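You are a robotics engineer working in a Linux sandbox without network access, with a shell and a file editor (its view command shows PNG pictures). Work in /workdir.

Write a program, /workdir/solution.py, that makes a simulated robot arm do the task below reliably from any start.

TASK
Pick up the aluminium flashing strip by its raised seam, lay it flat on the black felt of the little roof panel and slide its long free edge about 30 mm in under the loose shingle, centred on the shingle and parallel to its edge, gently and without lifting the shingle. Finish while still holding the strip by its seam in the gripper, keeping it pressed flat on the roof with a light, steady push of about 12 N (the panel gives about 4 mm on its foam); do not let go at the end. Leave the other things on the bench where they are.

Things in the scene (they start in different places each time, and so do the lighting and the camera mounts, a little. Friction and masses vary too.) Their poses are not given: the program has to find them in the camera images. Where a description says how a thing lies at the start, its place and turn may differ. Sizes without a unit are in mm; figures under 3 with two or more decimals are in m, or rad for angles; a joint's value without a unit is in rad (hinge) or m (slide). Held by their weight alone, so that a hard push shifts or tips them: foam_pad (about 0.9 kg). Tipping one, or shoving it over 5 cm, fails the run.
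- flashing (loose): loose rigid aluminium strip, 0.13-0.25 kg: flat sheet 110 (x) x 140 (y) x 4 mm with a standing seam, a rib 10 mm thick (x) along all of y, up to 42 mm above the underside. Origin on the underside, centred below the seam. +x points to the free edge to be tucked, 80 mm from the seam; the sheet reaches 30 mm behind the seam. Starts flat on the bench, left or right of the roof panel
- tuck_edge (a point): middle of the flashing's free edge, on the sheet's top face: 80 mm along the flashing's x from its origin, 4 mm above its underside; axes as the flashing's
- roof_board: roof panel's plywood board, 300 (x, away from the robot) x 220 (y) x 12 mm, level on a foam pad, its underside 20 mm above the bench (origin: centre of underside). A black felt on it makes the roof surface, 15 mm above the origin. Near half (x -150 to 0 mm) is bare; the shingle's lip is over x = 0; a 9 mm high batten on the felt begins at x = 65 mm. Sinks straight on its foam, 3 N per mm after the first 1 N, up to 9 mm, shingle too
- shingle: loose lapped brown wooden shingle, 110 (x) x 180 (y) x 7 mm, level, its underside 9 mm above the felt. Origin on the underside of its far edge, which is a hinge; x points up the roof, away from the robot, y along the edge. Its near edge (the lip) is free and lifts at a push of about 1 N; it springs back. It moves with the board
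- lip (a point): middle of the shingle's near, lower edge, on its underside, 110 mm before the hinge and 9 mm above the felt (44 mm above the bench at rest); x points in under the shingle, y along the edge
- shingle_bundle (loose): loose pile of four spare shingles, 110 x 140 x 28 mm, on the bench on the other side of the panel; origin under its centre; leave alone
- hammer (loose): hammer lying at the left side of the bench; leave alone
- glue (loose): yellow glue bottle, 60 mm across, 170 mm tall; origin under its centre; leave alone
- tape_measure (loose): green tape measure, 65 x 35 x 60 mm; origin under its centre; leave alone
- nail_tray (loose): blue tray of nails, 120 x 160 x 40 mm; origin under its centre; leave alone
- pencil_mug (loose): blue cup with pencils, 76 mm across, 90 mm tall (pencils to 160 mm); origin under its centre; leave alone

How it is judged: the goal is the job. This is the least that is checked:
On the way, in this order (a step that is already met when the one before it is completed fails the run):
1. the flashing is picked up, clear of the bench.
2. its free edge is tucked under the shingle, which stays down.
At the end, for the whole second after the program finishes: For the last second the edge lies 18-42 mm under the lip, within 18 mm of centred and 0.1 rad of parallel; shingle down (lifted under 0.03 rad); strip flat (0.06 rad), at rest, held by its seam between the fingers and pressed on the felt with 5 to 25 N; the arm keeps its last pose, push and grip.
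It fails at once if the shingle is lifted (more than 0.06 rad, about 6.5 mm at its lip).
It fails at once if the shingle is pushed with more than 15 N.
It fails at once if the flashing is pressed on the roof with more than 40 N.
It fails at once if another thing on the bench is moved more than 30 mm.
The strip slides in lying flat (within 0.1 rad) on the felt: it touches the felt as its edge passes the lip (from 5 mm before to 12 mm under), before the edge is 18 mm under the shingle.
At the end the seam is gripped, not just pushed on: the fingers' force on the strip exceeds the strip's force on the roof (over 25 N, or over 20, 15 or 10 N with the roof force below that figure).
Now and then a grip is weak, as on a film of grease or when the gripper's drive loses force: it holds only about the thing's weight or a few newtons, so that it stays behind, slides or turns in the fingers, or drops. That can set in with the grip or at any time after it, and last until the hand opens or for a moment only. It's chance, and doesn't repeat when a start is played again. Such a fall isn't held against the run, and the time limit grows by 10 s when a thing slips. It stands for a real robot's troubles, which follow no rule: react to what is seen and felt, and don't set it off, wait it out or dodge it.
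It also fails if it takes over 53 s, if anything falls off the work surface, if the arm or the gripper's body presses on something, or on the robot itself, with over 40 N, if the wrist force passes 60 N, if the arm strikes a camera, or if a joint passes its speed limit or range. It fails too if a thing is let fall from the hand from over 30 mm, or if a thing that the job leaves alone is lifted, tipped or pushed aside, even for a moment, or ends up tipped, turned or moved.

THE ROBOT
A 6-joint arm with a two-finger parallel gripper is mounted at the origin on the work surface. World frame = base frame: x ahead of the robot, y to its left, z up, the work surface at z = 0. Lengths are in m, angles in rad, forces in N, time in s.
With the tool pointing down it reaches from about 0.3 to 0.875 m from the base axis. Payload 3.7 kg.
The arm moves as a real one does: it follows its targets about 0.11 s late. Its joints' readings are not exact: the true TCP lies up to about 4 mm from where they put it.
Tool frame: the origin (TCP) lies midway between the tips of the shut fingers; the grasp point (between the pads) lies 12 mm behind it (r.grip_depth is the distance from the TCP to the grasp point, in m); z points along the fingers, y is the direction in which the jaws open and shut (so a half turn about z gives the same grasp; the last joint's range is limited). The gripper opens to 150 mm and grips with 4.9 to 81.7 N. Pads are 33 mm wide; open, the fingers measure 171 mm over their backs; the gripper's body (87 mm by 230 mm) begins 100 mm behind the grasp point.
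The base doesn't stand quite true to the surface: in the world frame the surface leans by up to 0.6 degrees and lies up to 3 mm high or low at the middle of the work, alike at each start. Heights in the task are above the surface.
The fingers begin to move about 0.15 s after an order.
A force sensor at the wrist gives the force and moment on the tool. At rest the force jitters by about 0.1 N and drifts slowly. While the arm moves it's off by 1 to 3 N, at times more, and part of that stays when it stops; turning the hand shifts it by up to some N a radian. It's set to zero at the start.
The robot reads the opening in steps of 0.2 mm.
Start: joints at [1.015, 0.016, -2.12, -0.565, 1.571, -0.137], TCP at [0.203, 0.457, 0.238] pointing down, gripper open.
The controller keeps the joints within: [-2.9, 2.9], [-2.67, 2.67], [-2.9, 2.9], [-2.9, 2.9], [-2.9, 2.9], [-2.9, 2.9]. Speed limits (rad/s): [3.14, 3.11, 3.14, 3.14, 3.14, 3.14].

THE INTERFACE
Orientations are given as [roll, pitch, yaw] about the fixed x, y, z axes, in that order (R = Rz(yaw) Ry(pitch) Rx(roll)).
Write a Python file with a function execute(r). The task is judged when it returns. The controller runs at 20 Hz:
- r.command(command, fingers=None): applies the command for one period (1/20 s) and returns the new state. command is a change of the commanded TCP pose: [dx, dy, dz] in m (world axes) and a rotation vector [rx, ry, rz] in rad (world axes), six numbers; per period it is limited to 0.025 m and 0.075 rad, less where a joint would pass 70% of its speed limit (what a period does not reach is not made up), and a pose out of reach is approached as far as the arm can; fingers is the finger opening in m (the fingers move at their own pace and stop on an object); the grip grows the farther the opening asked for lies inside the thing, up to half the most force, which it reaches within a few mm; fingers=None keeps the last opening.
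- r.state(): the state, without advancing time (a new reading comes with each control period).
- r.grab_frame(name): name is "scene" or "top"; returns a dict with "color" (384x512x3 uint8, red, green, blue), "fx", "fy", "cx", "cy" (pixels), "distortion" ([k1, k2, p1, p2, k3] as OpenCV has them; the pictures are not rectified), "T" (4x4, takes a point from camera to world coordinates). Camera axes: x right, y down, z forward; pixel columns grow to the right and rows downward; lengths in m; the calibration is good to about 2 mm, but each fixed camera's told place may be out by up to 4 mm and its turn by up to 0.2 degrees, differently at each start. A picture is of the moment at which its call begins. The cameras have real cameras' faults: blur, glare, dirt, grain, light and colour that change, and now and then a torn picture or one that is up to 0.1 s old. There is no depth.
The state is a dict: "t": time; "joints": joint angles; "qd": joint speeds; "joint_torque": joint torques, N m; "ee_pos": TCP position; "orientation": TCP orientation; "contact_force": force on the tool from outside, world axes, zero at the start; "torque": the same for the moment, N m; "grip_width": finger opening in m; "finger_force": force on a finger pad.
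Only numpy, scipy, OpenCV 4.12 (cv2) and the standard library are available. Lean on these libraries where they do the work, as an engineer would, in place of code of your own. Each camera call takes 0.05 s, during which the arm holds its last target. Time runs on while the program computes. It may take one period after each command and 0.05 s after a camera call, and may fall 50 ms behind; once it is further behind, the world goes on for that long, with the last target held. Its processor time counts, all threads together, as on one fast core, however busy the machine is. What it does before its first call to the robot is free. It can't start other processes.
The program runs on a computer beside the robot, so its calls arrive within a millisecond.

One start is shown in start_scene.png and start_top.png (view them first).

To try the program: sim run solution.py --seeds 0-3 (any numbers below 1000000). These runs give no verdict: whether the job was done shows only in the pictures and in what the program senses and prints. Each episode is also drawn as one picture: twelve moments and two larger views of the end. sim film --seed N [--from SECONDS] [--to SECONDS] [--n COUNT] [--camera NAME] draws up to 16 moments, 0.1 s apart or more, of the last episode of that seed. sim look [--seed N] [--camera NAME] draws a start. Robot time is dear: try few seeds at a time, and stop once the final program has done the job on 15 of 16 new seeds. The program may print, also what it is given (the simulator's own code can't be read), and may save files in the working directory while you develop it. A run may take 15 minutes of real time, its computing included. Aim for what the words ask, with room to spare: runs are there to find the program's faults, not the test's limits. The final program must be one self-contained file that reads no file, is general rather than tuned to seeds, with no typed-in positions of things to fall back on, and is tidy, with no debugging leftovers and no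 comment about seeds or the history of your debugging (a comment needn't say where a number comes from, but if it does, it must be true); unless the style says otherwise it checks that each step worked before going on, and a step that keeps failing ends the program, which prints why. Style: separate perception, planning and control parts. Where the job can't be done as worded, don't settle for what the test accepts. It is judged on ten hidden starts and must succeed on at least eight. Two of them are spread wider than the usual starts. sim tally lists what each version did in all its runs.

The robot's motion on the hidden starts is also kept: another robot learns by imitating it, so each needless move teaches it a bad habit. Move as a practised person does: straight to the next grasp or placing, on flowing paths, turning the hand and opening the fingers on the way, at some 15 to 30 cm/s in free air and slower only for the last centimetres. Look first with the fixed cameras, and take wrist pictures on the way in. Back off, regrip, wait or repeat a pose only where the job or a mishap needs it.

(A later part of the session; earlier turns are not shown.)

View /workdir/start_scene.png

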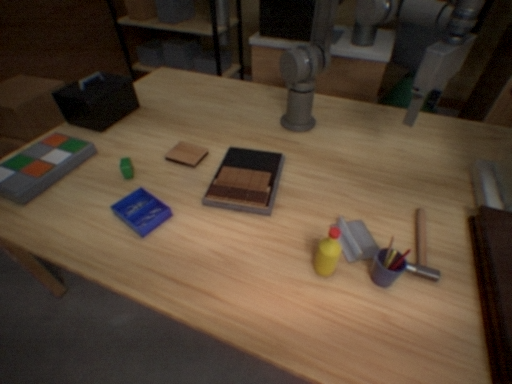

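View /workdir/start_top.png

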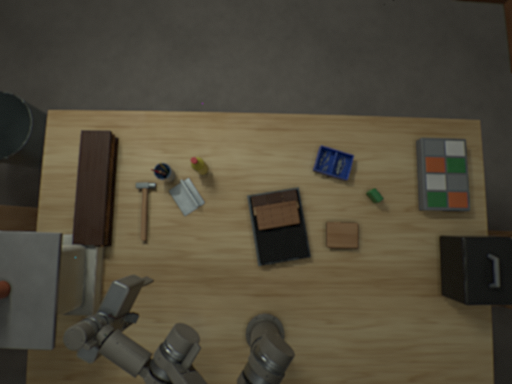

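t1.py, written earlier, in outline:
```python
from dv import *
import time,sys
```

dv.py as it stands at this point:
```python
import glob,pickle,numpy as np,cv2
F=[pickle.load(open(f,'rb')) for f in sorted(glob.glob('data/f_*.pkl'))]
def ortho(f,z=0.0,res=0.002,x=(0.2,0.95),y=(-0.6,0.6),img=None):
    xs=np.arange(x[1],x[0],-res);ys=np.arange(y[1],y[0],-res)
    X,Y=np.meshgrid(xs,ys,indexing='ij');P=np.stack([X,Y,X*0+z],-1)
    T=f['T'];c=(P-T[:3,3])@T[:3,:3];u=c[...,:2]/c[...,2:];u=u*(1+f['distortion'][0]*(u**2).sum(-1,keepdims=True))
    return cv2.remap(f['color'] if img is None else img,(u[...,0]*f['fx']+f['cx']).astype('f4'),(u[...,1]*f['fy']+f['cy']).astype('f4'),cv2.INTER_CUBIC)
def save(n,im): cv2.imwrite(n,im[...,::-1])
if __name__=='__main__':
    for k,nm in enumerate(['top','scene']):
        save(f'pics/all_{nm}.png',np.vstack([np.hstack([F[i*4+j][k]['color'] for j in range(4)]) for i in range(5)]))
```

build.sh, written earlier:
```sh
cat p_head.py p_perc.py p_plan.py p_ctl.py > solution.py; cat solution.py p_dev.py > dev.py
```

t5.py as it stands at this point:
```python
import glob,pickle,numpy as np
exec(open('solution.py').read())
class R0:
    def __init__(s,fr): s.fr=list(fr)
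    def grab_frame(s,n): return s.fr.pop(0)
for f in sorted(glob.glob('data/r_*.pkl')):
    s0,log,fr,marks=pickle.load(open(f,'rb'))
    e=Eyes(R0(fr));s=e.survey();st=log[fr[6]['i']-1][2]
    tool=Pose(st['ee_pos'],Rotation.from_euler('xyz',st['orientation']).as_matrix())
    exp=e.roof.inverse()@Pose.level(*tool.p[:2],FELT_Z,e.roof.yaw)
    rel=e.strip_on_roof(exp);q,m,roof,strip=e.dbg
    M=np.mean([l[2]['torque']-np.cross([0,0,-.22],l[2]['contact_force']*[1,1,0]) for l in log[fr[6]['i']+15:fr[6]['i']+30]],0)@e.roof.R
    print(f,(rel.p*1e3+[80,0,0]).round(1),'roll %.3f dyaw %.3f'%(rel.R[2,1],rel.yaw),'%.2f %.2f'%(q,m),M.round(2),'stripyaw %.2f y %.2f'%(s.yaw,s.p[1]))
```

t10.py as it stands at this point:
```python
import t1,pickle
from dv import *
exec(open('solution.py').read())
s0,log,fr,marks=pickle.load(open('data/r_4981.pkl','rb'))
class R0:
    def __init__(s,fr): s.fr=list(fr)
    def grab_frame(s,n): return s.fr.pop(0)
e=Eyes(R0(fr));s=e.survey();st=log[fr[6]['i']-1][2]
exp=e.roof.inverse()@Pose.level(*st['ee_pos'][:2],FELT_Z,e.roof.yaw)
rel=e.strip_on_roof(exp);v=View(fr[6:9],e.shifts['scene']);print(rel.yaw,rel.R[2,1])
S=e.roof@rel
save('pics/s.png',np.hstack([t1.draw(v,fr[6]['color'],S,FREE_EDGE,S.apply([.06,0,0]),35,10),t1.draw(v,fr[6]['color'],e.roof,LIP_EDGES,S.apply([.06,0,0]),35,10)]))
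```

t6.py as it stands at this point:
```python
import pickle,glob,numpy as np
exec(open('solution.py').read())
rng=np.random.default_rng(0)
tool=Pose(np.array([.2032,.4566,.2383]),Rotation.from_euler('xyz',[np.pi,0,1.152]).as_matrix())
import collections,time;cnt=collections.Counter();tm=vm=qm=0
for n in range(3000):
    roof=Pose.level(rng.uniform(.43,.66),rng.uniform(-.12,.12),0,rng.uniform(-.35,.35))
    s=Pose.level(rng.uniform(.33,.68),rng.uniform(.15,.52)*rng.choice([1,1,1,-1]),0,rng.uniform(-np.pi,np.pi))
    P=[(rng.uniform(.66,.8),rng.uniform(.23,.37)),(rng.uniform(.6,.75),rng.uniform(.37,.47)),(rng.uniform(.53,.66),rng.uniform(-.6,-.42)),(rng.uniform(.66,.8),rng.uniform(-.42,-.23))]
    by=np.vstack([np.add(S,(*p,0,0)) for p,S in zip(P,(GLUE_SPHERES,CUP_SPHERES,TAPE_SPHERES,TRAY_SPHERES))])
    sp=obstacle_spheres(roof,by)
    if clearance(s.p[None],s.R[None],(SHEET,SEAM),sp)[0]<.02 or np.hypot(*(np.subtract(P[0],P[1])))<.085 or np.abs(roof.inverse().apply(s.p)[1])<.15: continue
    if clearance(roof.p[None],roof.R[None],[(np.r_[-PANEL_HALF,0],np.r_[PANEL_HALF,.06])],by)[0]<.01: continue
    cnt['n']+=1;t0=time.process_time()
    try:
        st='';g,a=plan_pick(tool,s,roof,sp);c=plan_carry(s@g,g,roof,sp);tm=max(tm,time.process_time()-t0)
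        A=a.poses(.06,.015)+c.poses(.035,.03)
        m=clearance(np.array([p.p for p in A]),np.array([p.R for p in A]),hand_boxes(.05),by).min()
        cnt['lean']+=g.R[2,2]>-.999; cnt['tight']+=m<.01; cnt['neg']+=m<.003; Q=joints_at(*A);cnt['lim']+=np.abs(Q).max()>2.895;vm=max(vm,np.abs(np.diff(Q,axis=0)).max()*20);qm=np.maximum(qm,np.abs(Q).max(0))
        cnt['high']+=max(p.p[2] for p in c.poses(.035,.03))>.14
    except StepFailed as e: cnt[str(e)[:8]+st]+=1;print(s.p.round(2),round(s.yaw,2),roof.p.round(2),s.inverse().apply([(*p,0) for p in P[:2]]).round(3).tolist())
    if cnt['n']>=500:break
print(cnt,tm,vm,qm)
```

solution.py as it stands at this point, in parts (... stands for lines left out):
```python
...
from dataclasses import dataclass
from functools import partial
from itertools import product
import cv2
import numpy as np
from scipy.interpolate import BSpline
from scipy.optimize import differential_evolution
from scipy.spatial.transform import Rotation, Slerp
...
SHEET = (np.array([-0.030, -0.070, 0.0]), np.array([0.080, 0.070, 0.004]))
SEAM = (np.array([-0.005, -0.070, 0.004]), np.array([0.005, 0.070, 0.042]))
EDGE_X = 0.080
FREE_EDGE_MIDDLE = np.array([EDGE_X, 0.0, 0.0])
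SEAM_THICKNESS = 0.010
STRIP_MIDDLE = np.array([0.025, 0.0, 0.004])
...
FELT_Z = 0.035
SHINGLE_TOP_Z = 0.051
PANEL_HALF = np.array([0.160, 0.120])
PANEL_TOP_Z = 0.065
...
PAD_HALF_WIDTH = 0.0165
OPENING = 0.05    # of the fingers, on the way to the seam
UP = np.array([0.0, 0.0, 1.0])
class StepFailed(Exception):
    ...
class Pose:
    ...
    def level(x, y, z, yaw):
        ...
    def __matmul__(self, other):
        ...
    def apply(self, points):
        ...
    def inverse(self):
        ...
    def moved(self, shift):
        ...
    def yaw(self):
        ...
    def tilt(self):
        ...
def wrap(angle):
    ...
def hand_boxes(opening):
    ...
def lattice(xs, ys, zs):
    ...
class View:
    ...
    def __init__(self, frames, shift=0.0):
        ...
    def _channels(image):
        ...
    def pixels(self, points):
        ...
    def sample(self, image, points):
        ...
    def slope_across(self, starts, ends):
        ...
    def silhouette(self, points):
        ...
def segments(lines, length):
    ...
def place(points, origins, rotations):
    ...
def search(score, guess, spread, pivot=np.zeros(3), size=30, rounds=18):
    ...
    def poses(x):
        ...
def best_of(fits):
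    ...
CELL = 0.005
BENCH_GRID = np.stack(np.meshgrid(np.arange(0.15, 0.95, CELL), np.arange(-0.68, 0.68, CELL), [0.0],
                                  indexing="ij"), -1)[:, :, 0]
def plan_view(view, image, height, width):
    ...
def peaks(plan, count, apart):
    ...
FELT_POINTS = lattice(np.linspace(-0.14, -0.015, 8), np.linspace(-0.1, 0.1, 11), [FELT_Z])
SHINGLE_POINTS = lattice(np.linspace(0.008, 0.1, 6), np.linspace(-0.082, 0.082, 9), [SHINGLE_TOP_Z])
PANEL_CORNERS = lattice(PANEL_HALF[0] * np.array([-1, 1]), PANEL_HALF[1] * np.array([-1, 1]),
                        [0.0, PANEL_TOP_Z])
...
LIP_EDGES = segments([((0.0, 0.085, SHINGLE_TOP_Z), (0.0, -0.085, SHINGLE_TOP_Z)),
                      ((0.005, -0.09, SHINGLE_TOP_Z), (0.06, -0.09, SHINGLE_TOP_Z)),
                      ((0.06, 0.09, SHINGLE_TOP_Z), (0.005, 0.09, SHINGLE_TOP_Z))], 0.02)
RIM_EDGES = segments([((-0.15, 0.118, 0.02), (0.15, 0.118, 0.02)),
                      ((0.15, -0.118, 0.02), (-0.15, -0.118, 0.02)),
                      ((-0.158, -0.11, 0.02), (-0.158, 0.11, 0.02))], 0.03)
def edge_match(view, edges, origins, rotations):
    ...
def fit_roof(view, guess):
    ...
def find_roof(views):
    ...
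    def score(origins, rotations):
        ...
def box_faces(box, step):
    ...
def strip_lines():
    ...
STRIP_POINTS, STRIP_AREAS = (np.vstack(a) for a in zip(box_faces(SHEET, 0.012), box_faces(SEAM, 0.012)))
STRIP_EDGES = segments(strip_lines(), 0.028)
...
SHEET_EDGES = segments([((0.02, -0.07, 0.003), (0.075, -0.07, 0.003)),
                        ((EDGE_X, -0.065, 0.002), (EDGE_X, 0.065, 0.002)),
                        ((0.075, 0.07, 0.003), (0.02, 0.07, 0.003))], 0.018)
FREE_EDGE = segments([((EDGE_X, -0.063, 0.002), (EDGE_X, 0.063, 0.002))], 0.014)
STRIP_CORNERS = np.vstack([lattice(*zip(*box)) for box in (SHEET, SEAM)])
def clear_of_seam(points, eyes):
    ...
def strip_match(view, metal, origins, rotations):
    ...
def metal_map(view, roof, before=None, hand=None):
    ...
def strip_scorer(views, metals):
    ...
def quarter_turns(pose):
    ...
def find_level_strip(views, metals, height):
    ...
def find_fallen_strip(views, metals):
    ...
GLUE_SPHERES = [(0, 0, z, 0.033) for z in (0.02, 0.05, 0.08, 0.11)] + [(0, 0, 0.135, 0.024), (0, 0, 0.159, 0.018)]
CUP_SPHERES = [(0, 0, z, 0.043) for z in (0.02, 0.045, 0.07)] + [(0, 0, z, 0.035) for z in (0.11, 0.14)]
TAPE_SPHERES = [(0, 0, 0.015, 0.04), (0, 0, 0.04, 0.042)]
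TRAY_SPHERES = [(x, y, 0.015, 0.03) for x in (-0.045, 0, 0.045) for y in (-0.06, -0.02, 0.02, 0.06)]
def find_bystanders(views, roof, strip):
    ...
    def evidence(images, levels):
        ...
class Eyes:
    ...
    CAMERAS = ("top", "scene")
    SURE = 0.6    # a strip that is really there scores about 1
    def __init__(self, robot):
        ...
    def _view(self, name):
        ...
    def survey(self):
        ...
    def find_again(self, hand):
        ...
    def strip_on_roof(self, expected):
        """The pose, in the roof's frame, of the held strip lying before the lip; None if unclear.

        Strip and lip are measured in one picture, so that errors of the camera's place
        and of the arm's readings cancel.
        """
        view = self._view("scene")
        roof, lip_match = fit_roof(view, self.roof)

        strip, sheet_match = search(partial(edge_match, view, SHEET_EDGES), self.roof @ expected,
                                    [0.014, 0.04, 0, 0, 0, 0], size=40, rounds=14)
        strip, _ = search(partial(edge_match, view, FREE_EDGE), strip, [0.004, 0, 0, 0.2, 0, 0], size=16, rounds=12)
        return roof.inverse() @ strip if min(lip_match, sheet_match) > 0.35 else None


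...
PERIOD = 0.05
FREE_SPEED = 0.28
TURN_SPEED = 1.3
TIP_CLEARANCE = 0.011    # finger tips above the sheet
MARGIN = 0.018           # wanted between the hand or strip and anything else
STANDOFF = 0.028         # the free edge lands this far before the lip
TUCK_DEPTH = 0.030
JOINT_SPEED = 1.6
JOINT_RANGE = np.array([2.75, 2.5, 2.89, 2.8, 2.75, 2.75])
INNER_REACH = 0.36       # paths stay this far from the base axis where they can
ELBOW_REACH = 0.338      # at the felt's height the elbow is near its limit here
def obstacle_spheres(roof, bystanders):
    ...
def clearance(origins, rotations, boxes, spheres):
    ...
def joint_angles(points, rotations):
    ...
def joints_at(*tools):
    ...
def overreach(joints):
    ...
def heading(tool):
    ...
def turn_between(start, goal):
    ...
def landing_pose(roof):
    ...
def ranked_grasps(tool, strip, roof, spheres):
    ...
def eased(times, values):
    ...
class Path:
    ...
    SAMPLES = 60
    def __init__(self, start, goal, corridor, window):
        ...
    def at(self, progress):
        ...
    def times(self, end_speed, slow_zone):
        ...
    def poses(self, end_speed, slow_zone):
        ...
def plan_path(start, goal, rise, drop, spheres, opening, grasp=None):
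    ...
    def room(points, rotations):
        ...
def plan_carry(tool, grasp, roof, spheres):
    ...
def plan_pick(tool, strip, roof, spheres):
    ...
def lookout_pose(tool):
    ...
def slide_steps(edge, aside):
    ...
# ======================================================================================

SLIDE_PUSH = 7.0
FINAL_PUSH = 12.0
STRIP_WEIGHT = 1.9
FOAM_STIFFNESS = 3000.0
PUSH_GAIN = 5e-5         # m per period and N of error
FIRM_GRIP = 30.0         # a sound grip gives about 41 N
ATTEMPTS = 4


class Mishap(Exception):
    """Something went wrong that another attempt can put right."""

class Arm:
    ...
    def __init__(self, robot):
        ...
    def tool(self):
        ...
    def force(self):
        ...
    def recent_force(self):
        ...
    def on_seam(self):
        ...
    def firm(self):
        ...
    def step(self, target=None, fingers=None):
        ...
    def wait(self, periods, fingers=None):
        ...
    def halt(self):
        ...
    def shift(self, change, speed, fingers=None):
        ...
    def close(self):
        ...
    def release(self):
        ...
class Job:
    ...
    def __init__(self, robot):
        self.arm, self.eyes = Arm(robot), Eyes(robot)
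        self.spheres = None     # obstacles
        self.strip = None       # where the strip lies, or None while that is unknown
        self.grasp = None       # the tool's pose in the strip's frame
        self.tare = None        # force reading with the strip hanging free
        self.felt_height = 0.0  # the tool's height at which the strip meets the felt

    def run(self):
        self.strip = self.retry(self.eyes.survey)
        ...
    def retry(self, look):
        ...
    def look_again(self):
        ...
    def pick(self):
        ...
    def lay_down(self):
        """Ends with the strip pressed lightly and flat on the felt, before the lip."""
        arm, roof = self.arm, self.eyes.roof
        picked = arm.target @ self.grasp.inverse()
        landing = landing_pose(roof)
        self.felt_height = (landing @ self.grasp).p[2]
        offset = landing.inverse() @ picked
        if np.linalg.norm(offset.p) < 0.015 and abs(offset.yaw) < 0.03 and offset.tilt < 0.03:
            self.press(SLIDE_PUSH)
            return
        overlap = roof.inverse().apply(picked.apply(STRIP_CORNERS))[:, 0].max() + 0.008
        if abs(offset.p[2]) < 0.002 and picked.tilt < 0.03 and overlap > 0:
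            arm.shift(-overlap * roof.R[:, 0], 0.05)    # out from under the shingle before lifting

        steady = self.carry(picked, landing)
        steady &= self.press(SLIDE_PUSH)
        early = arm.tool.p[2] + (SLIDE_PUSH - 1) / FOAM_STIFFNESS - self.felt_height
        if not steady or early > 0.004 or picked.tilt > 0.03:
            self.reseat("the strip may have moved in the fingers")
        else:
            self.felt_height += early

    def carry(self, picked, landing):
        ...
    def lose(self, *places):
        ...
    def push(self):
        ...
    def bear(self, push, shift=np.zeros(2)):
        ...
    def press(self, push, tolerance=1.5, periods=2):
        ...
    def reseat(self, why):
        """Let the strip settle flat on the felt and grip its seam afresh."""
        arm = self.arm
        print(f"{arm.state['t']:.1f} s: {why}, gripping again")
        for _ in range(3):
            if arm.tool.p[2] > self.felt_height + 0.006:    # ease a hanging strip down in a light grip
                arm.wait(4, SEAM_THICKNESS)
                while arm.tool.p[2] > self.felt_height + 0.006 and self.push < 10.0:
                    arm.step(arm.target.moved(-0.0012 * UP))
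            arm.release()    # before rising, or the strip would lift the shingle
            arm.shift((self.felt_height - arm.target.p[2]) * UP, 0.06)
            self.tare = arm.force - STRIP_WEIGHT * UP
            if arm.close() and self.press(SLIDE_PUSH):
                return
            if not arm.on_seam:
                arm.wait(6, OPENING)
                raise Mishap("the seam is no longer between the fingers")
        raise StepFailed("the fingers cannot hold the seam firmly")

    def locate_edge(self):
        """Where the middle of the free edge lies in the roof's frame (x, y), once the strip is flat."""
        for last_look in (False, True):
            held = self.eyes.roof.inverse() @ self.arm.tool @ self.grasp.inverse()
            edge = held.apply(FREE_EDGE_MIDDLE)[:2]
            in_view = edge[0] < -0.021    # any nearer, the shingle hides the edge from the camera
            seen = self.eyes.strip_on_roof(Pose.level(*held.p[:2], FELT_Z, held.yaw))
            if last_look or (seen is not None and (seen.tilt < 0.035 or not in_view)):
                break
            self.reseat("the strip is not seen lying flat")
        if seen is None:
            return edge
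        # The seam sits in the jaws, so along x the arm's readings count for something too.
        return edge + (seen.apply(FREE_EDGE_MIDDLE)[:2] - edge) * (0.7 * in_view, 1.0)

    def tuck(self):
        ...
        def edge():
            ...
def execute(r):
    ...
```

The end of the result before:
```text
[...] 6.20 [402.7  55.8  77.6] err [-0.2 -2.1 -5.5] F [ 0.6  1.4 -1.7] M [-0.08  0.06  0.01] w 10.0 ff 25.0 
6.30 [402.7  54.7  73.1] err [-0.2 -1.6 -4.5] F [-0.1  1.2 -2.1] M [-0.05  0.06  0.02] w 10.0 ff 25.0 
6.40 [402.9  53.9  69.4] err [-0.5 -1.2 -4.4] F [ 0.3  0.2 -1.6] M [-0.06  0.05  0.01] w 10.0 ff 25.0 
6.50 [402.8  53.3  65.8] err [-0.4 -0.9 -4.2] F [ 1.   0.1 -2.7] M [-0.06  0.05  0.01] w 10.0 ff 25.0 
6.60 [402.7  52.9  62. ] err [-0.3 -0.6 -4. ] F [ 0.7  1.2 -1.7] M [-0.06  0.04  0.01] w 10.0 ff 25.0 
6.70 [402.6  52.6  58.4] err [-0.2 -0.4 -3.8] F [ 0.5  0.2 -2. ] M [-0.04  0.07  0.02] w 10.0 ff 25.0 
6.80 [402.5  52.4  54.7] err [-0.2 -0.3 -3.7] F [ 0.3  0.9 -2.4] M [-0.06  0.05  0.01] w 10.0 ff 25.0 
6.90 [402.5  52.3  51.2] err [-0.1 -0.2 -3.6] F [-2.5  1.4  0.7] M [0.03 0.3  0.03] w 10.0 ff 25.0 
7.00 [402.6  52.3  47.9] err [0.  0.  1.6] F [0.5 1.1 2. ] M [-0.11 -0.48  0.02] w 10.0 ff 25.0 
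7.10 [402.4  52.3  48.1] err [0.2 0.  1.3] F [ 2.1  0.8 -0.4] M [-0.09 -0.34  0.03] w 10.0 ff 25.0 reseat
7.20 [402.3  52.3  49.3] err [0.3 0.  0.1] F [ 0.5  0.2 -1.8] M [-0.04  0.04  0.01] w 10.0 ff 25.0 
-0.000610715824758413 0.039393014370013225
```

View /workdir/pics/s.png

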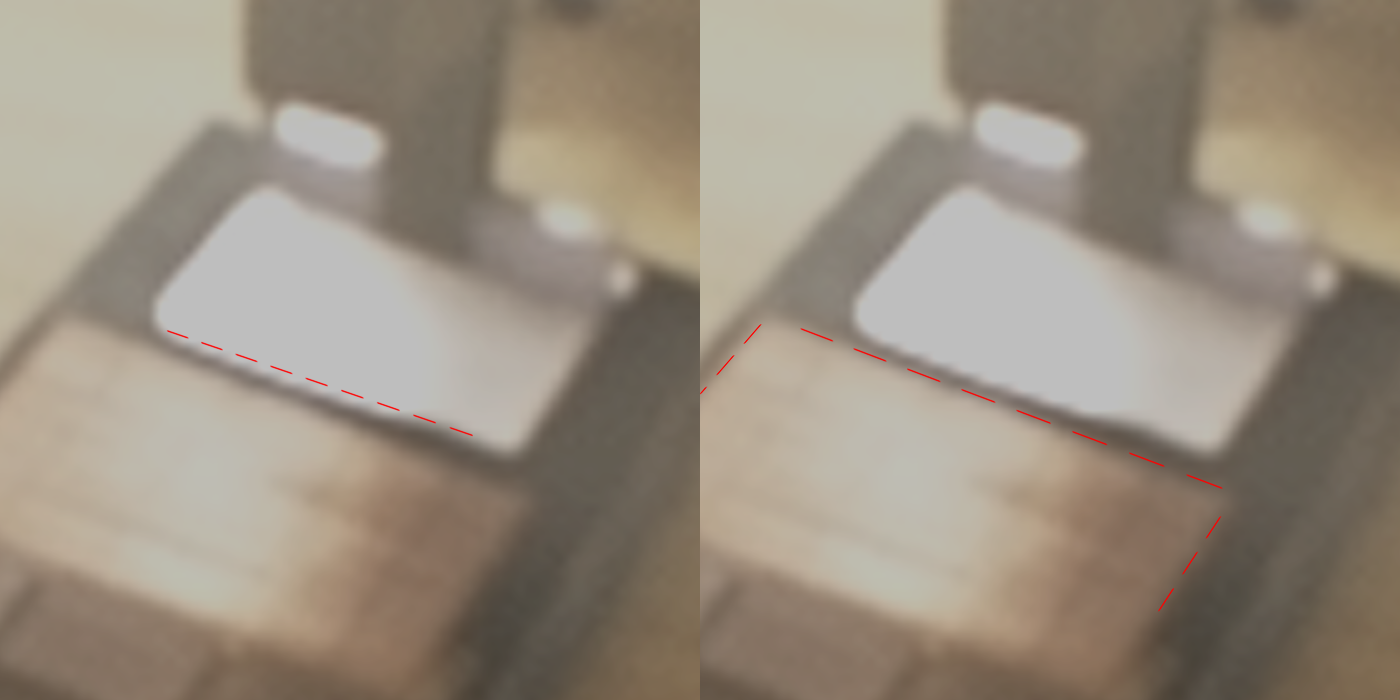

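```bash
cd /workdir; python3 - <<'E'
s=open('p_ctl.py').read()
s=s.replace("FIRM_GRIP = 30.0","FIRM_GRIP = 36.0")
s=s.replace("        for last_look in (False, True):\n","        while True:\n")
s=s.replace("if last_look or (seen is not None and (seen.tilt < 0.035 or not in_view)):","if self.seated or (seen is not None and (seen.tilt < 0.05 or not in_view)):")
s=s.replace("meets the felt\n\n    def run","meets the felt\n        self.seated = False     # whether it was gripped while lying on the felt, and so is flat\n\n    def run")
s=s.replace('''            if arm.close() and self.press(SLIDE_PUSH):
''','''            if arm.close() and self.press(SLIDE_PUSH):
                self.seated = True
''')
s=s.replace("        self.felt_height = (landing @ self.grasp).p[2]\n","        self.felt_height, self.seated = (landing @ self.grasp).p[2], False\n")
open('p_ctl.py','w').write(s)
s=open('p_perc.py').read().replace("fit_roof(view, self.roof)\n\n","fit_roof(view, self.roof)\n");open('p_perc.py','w').write(s)
import pickle,glob
for f in sorted(glob.glob('data/r_*.pkl')):
    L=[l[2] for l in pickle.load(open(f,'rb'))[1]]
    print(f[7:11],[round(b['finger_force']) for a,b in zip(L,L[1:]) if a['grip_width']<.0105 and b['grip_width']<.0105 and b['finger_force']<39][:6],end='; ')
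E
sh build.sh; echo; sim run solution.py --seeds 300-307 | grep -v "printed\|drawn"
```

```text
0397 [0, 0, 0, 0, 0, 0]; 1240 []; 1300 []; 1349 []; 1549 []; 1780 [2, 2, 2, 2, 2, 2]; 1968 []; 3337 []; 3590 [6, 6, 6, 8, 7, 4]; 3598 []; 4981 [32, 26, 25, 25, 25, 25]; 5104 [32, 31, 31, 31, 31, 31]; 5882 []; 6301 []; 7688 []; 7776 []; 8040 []; 8364 []; 8601 [6, 5, 5, 5]; 8818 [24, 14, 13, 13, 13, 13]; 
seed 300: ran (12.52 s, 0.17 s of it while the program computed)
  peaks (forces smoothed over 0.04 s; joint_speed as a share of its limit): {'wrist_N': 10.79, 'joint_speed': 0.34}
    Done: edge 30 mm under the lip, pressed with 11.5 N, gripped with 41 N.
seed 301: ran (12.68 s, 0.18 s of it while the program computed)
  peaks (forces smoothed over 0.04 s; joint_speed as a share of its limit): {'wrist_N': 11.92, 'joint_speed': 0.32}
    Done: edge 31 mm under the lip, pressed with 11.6 N, gripped with 41 N.
seed 302: ran (12.01 s, 0.26 s of it while the program computed)
  peaks (forces smoothed over 0.04 s; joint_speed as a share of its limit): {'wrist_N': 11.93, 'joint_speed': 0.34}
    Done: edge 30 mm under the lip, pressed with 11.9 N, gripped with 41 N.
seed 303: ran (12.93 s, 0.18 s of it while the program computed)
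  peaks (forces smoothed over 0.04 s; joint_speed as a share of its limit): {'wrist_N': 10.9, 'joint_speed': 0.52}
    Done: edge 30 mm under the lip, pressed with 11.3 N, gripped with 41 N.
seed 304: ran (11.43 s, 0.18 s of it while the program computed)
  peaks (forces smoothed over 0.04 s; joint_speed as a share of its limit): {'wrist_N': 11.36, 'joint_speed': 0.52}
    Done: edge 30 mm under the lip, pressed with 11.5 N, gripped with 41 N.
seed 305: ran (13.27 s, 0.17 s of it while the program computed)
  peaks (forces smoothed over 0.04 s; joint_speed as a share of its limit): {'wrist_N': 11.33, 'joint_speed': 0.38}
    Done: edge 30 mm under the lip, pressed with 11.8 N, gripped with 41 N.
seed 306: ran (12.22 s, 0.17 s of it while the program computed)
  peaks (forces smoothed over 0.04 s; joint_speed as a share of its limit): {'wrist_N': 10.77, 'joint_speed': 0.26}
    Done: edge 30 mm under the lip, pressed with 11.6 N, gripped with 41 N.
seed 307: ran (11.56 s, 0.16 s of it while the program computed)
  peaks (forces smoothed over 0.04 s; joint_speed as a share of its limit): {'wrist_N': 13.52, 'joint_speed': 0.52}
    Done: edge 30 mm under the lip, pressed with 11.7 N, gripped with 41 N.
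8 run
```

```bash
cd /workdir; sim run solution.py --seeds 308-315 | grep -v "printed\|drawn"; python3 - <<'E'
import cv2,glob,numpy as np
T=[]
for s in range(300,316):
    a=cv2.imread(glob.glob('pics/film_*_%d.png'%s)[0])
    first=cv2.resize(a[0:225,0:300],(600,450),interpolation=cv2.INTER_CUBIC)
    T.append(np.hstack([first[120:370,90:580],a[675+120:675+370,690:1180]]))
cv2.imwrite('pics/ends.png',np.vstack([np.hstack(T[i:i+2]) for i in range(0,16,2)]))
E
```

View /workdir/pics/ends.png

```text
seed 308: ran (13.24 s, 0.19 s of it while the program computed)
  peaks (forces smoothed over 0.04 s; joint_speed as a share of its limit): {'wrist_N': 12.19, 'joint_speed': 0.47}
    Done: edge 30 mm under the lip, pressed with 11.9 N, gripped with 41 N.
seed 309: ran (10.62 s, 0.17 s of it while the program computed)
  peaks (forces smoothed over 0.04 s; joint_speed as a share of its limit): {'wrist_N': 13.69, 'joint_speed': 0.33}
    Done: edge 30 mm under the lip, pressed with 11.9 N, gripped with 41 N.
seed 310: ran (11.53 s, 0.18 s of it while the program computed)
  peaks (forces smoothed over 0.04 s; joint_speed as a share of its limit): {'wrist_N': 11.82, 'joint_speed': 0.52}
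    Done: edge 30 mm under the lip, pressed with 11.7 N, gripped with 41 N.
seed 311: ran (10.52 s, 0.17 s of it while the program computed)
  peaks (forces smoothed over 0.04 s; joint_speed as a share of its limit): {'wrist_N': 13.41, 'joint_speed': 0.5}
    Done: edge 30 mm under the lip, pressed with 11.7 N, gripped with 41 N.
seed 312: ran (14.42 s, 0.17 s of it while the program computed)
  peaks (forces smoothed over 0.04 s; joint_speed as a share of its limit): {'wrist_N': 11.14, 'joint_speed': 0.33}
    5.1 s: the strip slipped out of the fingers
    Done: edge 30 mm under the lip, pressed with 11.3 N, gripped with 41 N.
seed 313: ran (13.23 s, 0.18 s of it while the program computed)
  peaks (forces smoothed over 0.04 s; joint_speed as a share of its limit): {'wrist_N': 11.98, 'joint_speed': 0.52}
    Done: edge 30 mm under the lip, pressed with 11.4 N, gripped with 41 N.
seed 314: ran (11.97 s, 0.17 s of it while the program computed)
  peaks (forces smoothed over 0.04 s; joint_speed as a share of its limit): {'wrist_N': 11.92, 'joint_speed': 0.41}
    Done: edge 31 mm under the lip, pressed with 11.4 N, gripped with 41 N.
seed 315: ran (13.02 s, 0.17 s of it while the program computed)
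  peaks (forces smoothed over 0.04 s; joint_speed as a share of its limit): {'wrist_N': 13.29, 'joint_speed': 0.32}
    3.4 s: the strip slipped out of the fingers
    Done: edge 30 mm under the lip, pressed with 11.6 N, gripped with 41 N.
8 run
```

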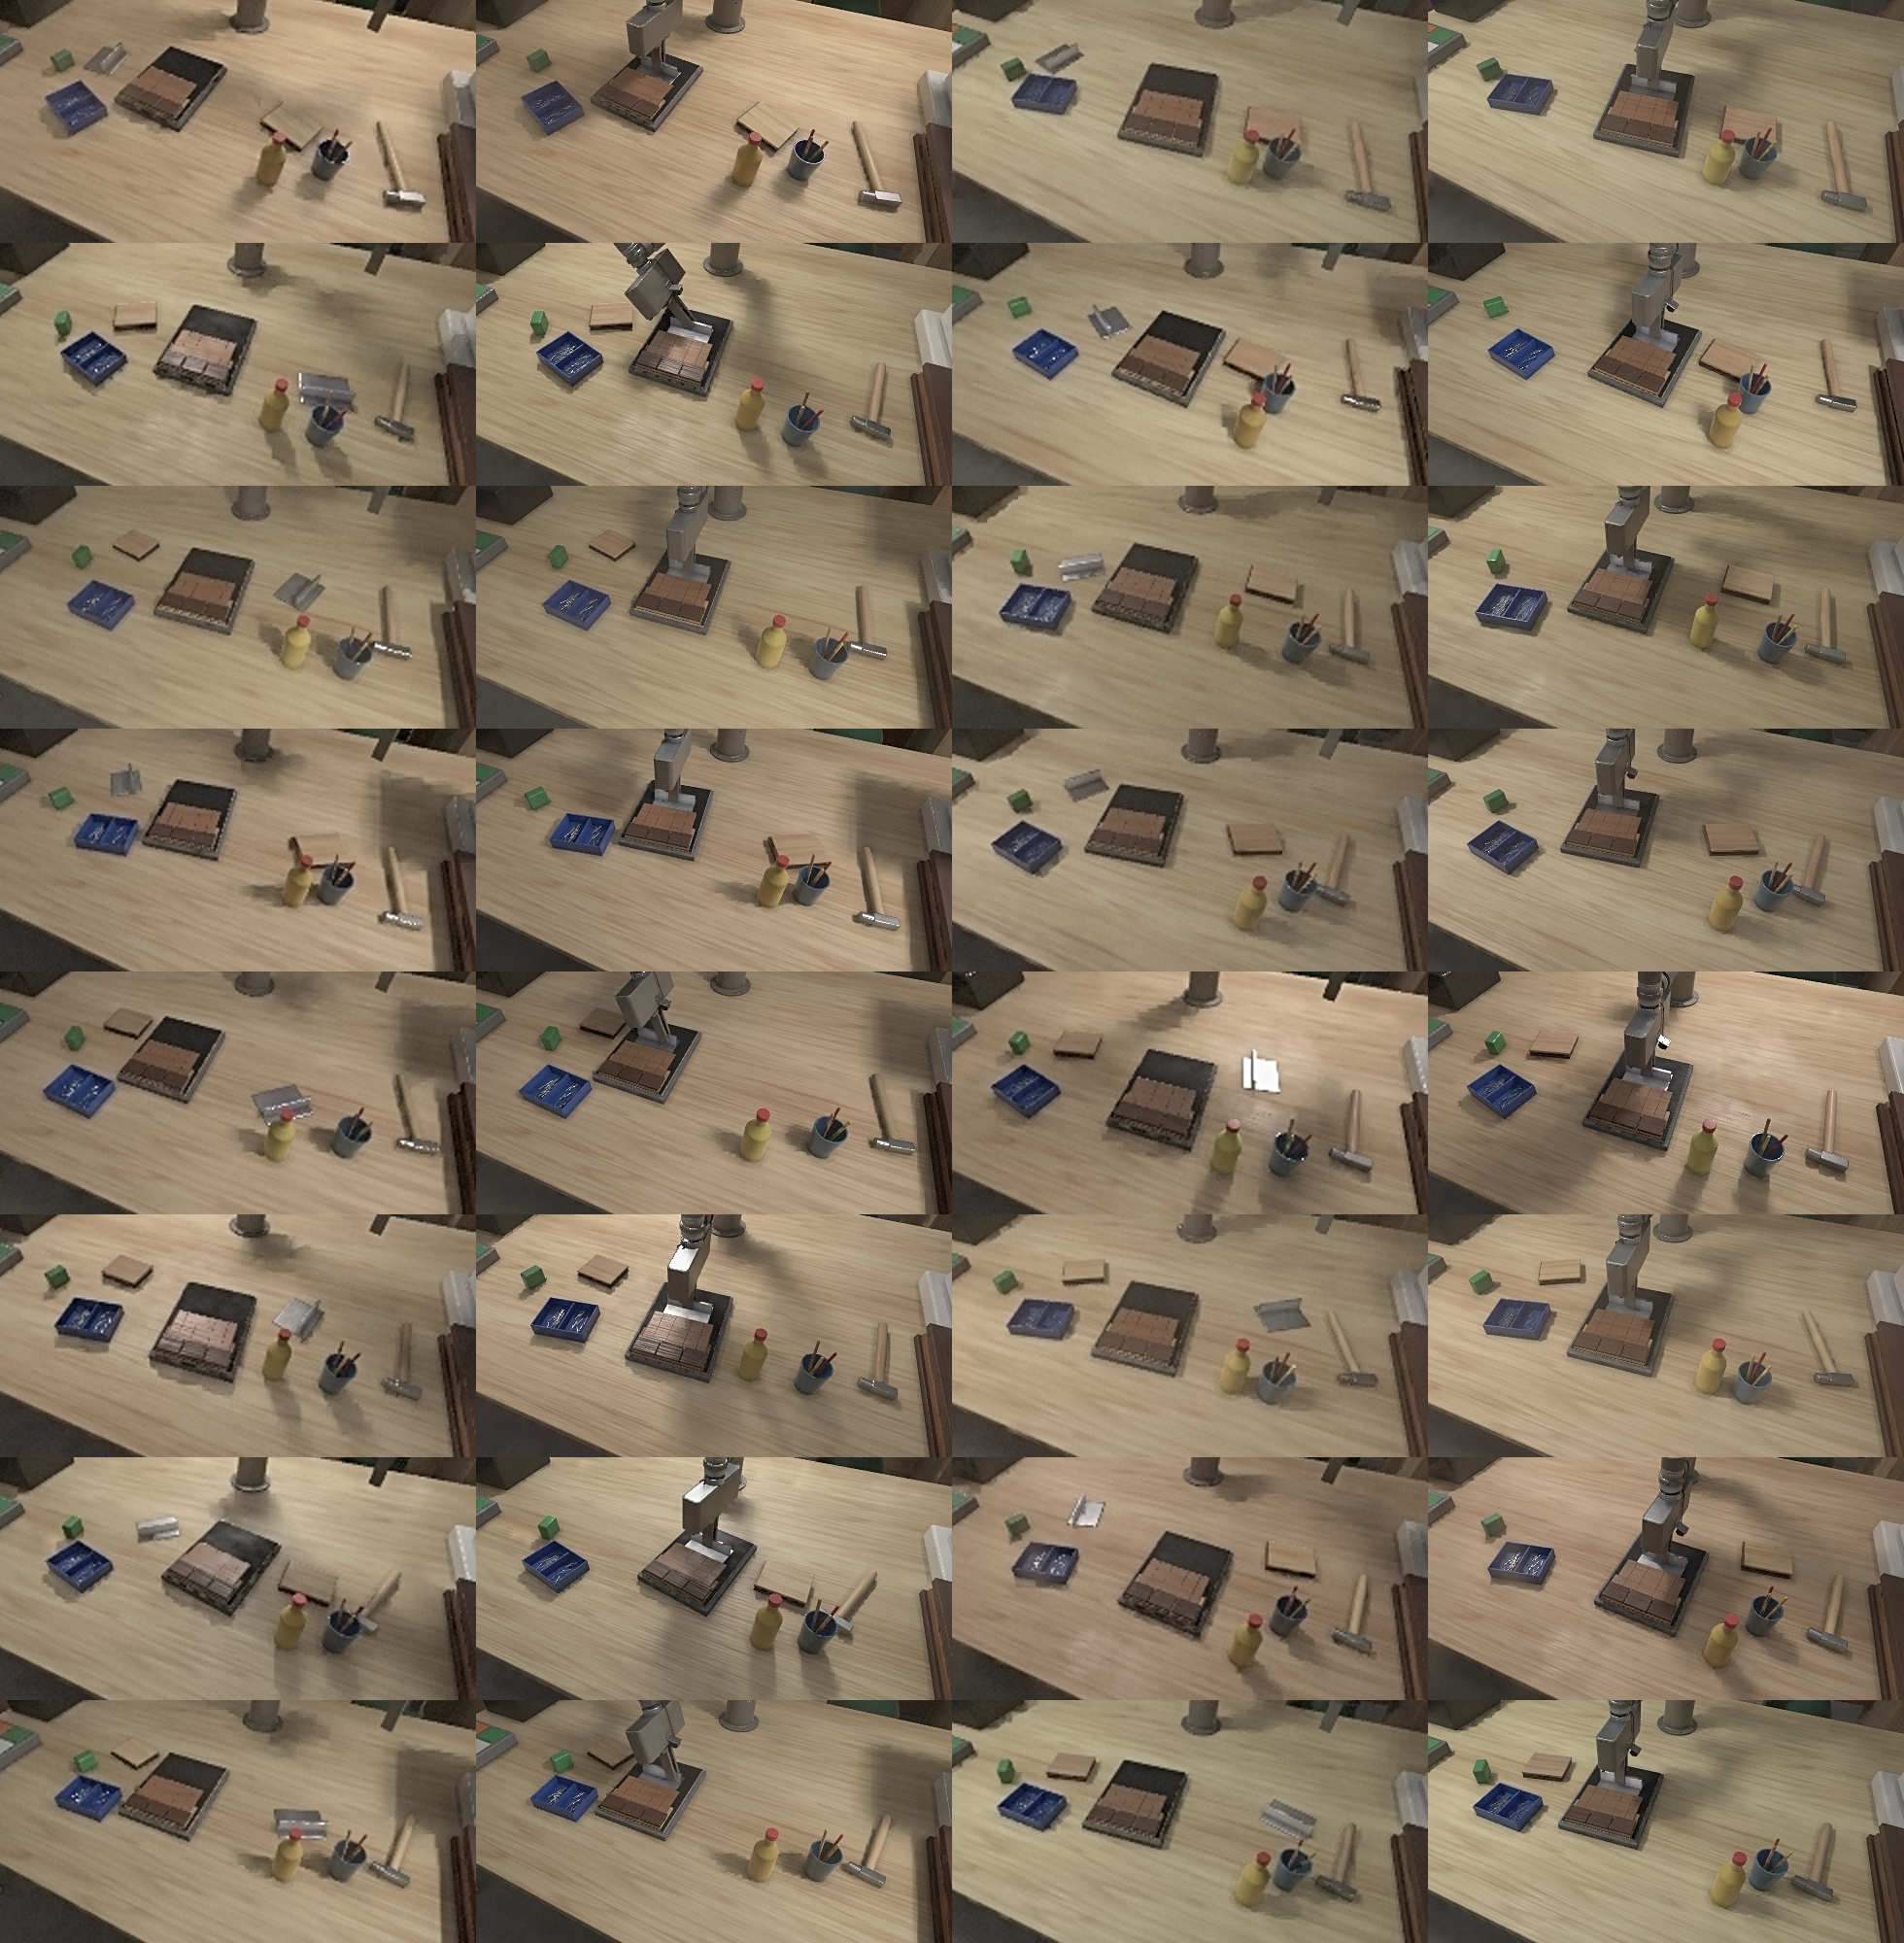

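```bash
cd /workdir; cat > t11.py <<'E'
import t1,pickle,glob
from dv import *
exec(open('solution.py').read())
T=[]
BR=(np.array([0.04,-0.025,-0.21]),np.array([0.095,0.025,-0.125]))
for f in sorted(glob.glob('data/r_*.pkl'))[:16]:
    s0,log,fr,marks=pickle.load(open(f,'rb'));st=log[fr[-1]['i']-1][2]
    tool=Pose(st['ee_pos'],Rotation.from_euler('xyz',st['orientation']).as_matrix());v=View(fr[-3:])
    if tool.R[1,0]<0: BR_=(BR[0]*[0,1,1]-[BR[1][0],0,0],BR[1]*[0,1,1]-[BR[0][0],0,0])
    else: BR_=BR
    c=lattice(*zip(*BR_));E=[(a,b) for a in c for b in c if (a!=b).sum()==1]
    im=t1.draw(v,fr[-1]['color'],tool,(np.array([e[0] for e in E]),np.array([e[1] for e in E])),tool.apply([0,0,-.14]),40,4)
    cv2.putText(im,'+x' if tool.R[1,0]>0 else '-x',(5,20),0,.7,(255,255,255),2);T.append(im)
save('pics/s.png',np.vstack([np.hstack(T[j:j+5]) for j in (0,5,10)]))
E
python3 t11.py
```

View /workdir/pics/s.png

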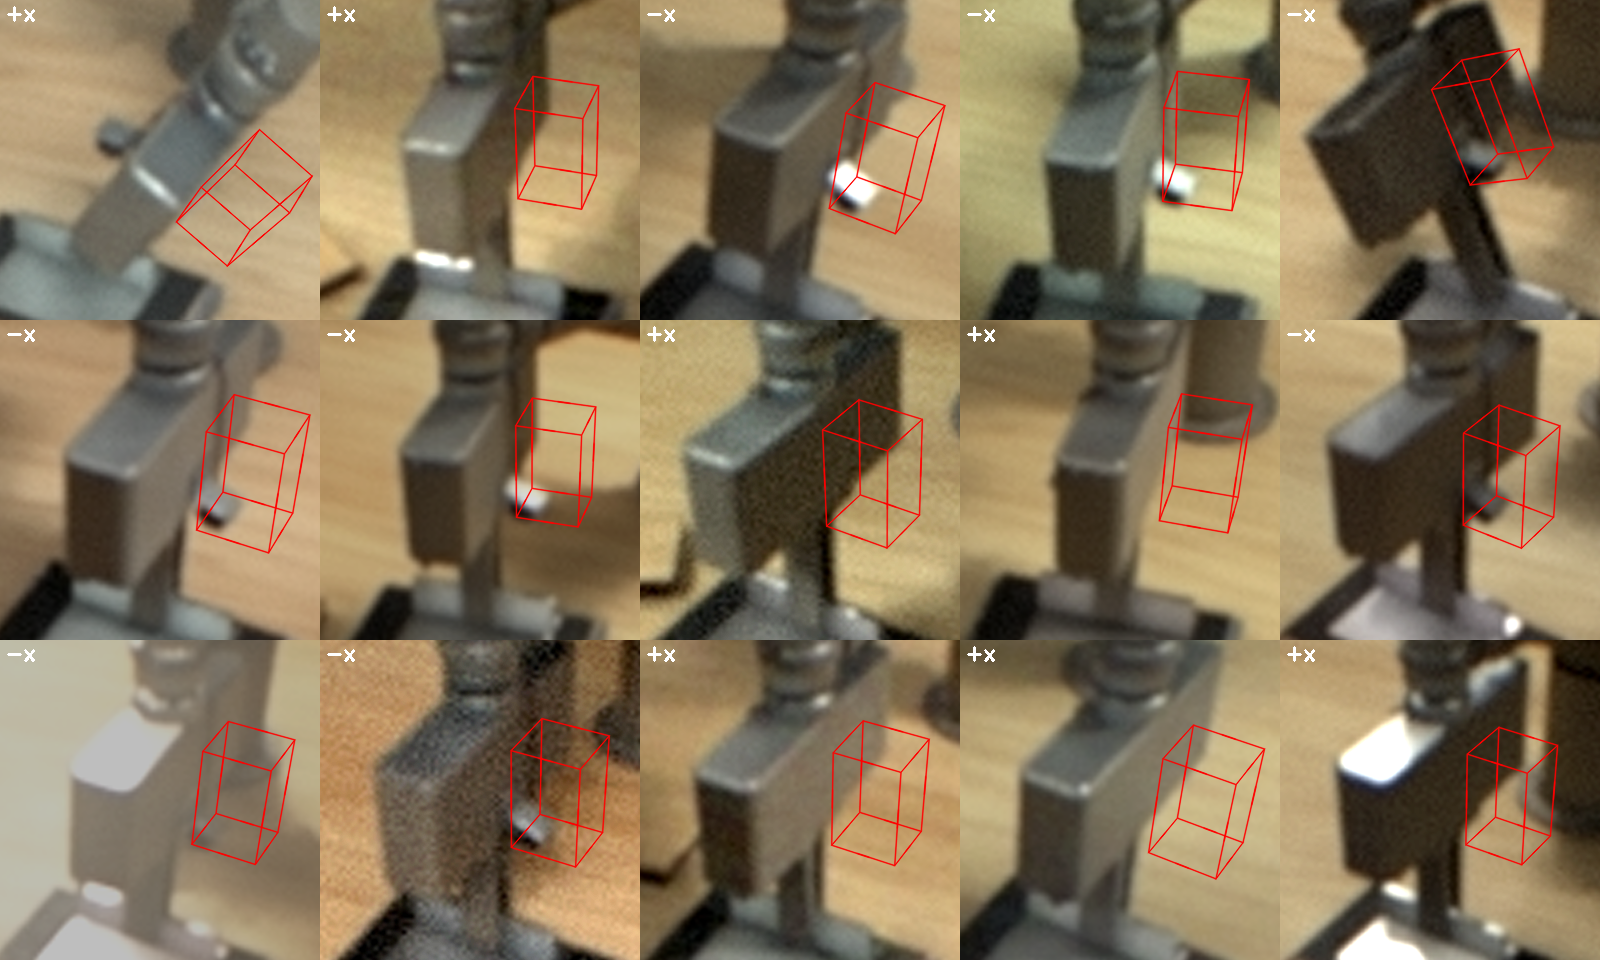

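```bash
cd /workdir; sed 's/hand_boxes(.05),by).min()/[(np.array([-.066,-.022,-.16]),np.array([-.02,.022,-.112]))],by).min();mm=min(globals().get("mm",1),m)/; s/print(cnt,tm,vm,qm)/print(cnt,"min bracket clearance",mm)/; s/>=500/>=900/; s/range(3000)/range(9000)/' t6.py > t12.py; OMP_NUM_THREADS=1 OPENBLAS_NUM_THREADS=1 python3 t12.py | tail -1; sim tally | tail -8; grep -n "dbg\|seed\|open(\|pickle" solution.py; cat p_head.py p_perc.py p_plan.py p_ctl.py | cmp - solution.py && echo same
```

```text
Counter({'n': 900, 'lean': np.int64(76), 'lim': np.int64(7), 'high': np.int64(4), 'no grasp': 2, 'tight': np.int64(0), 'neg': np.int64(0)}) min bracket clearance 0.03474183970712484
version 10, f_3735_122.py: 1 runs, on seeds 122; peak wrist force 12 N, highest fall 0 mm, largest shift of a thing to be left alone 0 mm
version 11, f_4869_103.py: 1 runs, on seeds 103; peak wrist force 12 N, highest fall 7 mm, largest shift of a thing to be left alone 0 mm
version 12, f_5670_12.py: 1 runs, on seeds 12; peak wrist force 11 N, highest fall 0 mm, largest shift of a thing to be left alone 0 mm
version 13, f_6657_13.py: 1 runs, on seeds 13; peak wrist force 12 N, highest fall 0 mm, largest shift of a thing to be left alone 0 mm
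version 14, f_7644_14-15.py: 2 runs, on seeds 14-15; peak wrist force 13 N, highest fall 35 mm, largest shift of a thing to be left alone 0 mm
version 15, solution.py: 8 runs, on seeds 200-207; peak wrist force 13 N, highest fall 0 mm, largest shift of a thing to be left alone 0 mm
version 16, dev.py: 2 runs, on seeds 200,203; peak wrist force 12 N, highest fall 0 mm, largest shift of a thing to be left alone 0 mm
version 17, solution.py as it stands: 16 runs, on seeds 300-315; peak wrist force 14 N, highest fall 0 mm, largest shift of a thing to be left alone 0 mm
same
```

```bash
cd /workdir; sim tally | cut -c1-190; mkdir -p devfiles; mv t*.py v?.py p_*.py dv.py dev.py lg.py probe.py *.sh C.npy data devfiles/; rm -rf __pycache__; ls
```

```text
versions 1-5: 33 runs
version 6, f_19042_9.py: 1 runs, on seeds 9; peak wrist force 13 N, highest fall 0 mm, largest shift of a thing to be left alone 0 mm
version 7, f_19713_10.py: 1 runs, on seeds 10; peak wrist force 12 N, highest fall 28 mm, largest shift of a thing to be left alone 0 mm
version 8, f_20666_4-7.py: 4 runs, on seeds 4-7; peak wrist force 13 N, highest fall 32 mm, largest shift of a thing to be left alone 0 mm
version 9, probe.py: 40 runs, on seeds 100-139; peak wrist force 0 N, highest fall 0 mm, largest shift of a thing to be left alone 0 mm
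version 10, f_3735_122.py: 1 runs, on seeds 122; peak wrist force 12 N, highest fall 0 mm, largest shift of a thing to be left alone 0 mm
version 11, f_4869_103.py: 1 runs, on seeds 103; peak wrist force 12 N, highest fall 7 mm, largest shift of a thing to be left alone 0 mm
version 12, f_5670_12.py: 1 runs, on seeds 12; peak wrist force 11 N, highest fall 0 mm, largest shift of a thing to be left alone 0 mm
version 13, f_6657_13.py: 1 runs, on seeds 13; peak wrist force 12 N, highest fall 0 mm, largest shift of a thing to be left alone 0 mm
version 14, f_7644_14-15.py: 2 runs, on seeds 14-15; peak wrist force 13 N, highest fall 35 mm, largest shift of a thing to be left alone 0 mm
version 15, solution.py: 8 runs, on seeds 200-207; peak wrist force 13 N, highest fall 0 mm, largest shift of a thing to be left alone 0 mm
version 16, dev.py: 2 runs, on seeds 200,203; peak wrist force 12 N, highest fall 0 mm, largest shift of a thing to be left alone 0 mm
version 17, solution.py as it stands: 16 runs, on seeds 300-315; peak wrist force 14 N, highest fall 0 mm, largest shift of a thing to be left alone 0 mm
devfiles
pics
solution.py
start_scene.png
start_top.png
```

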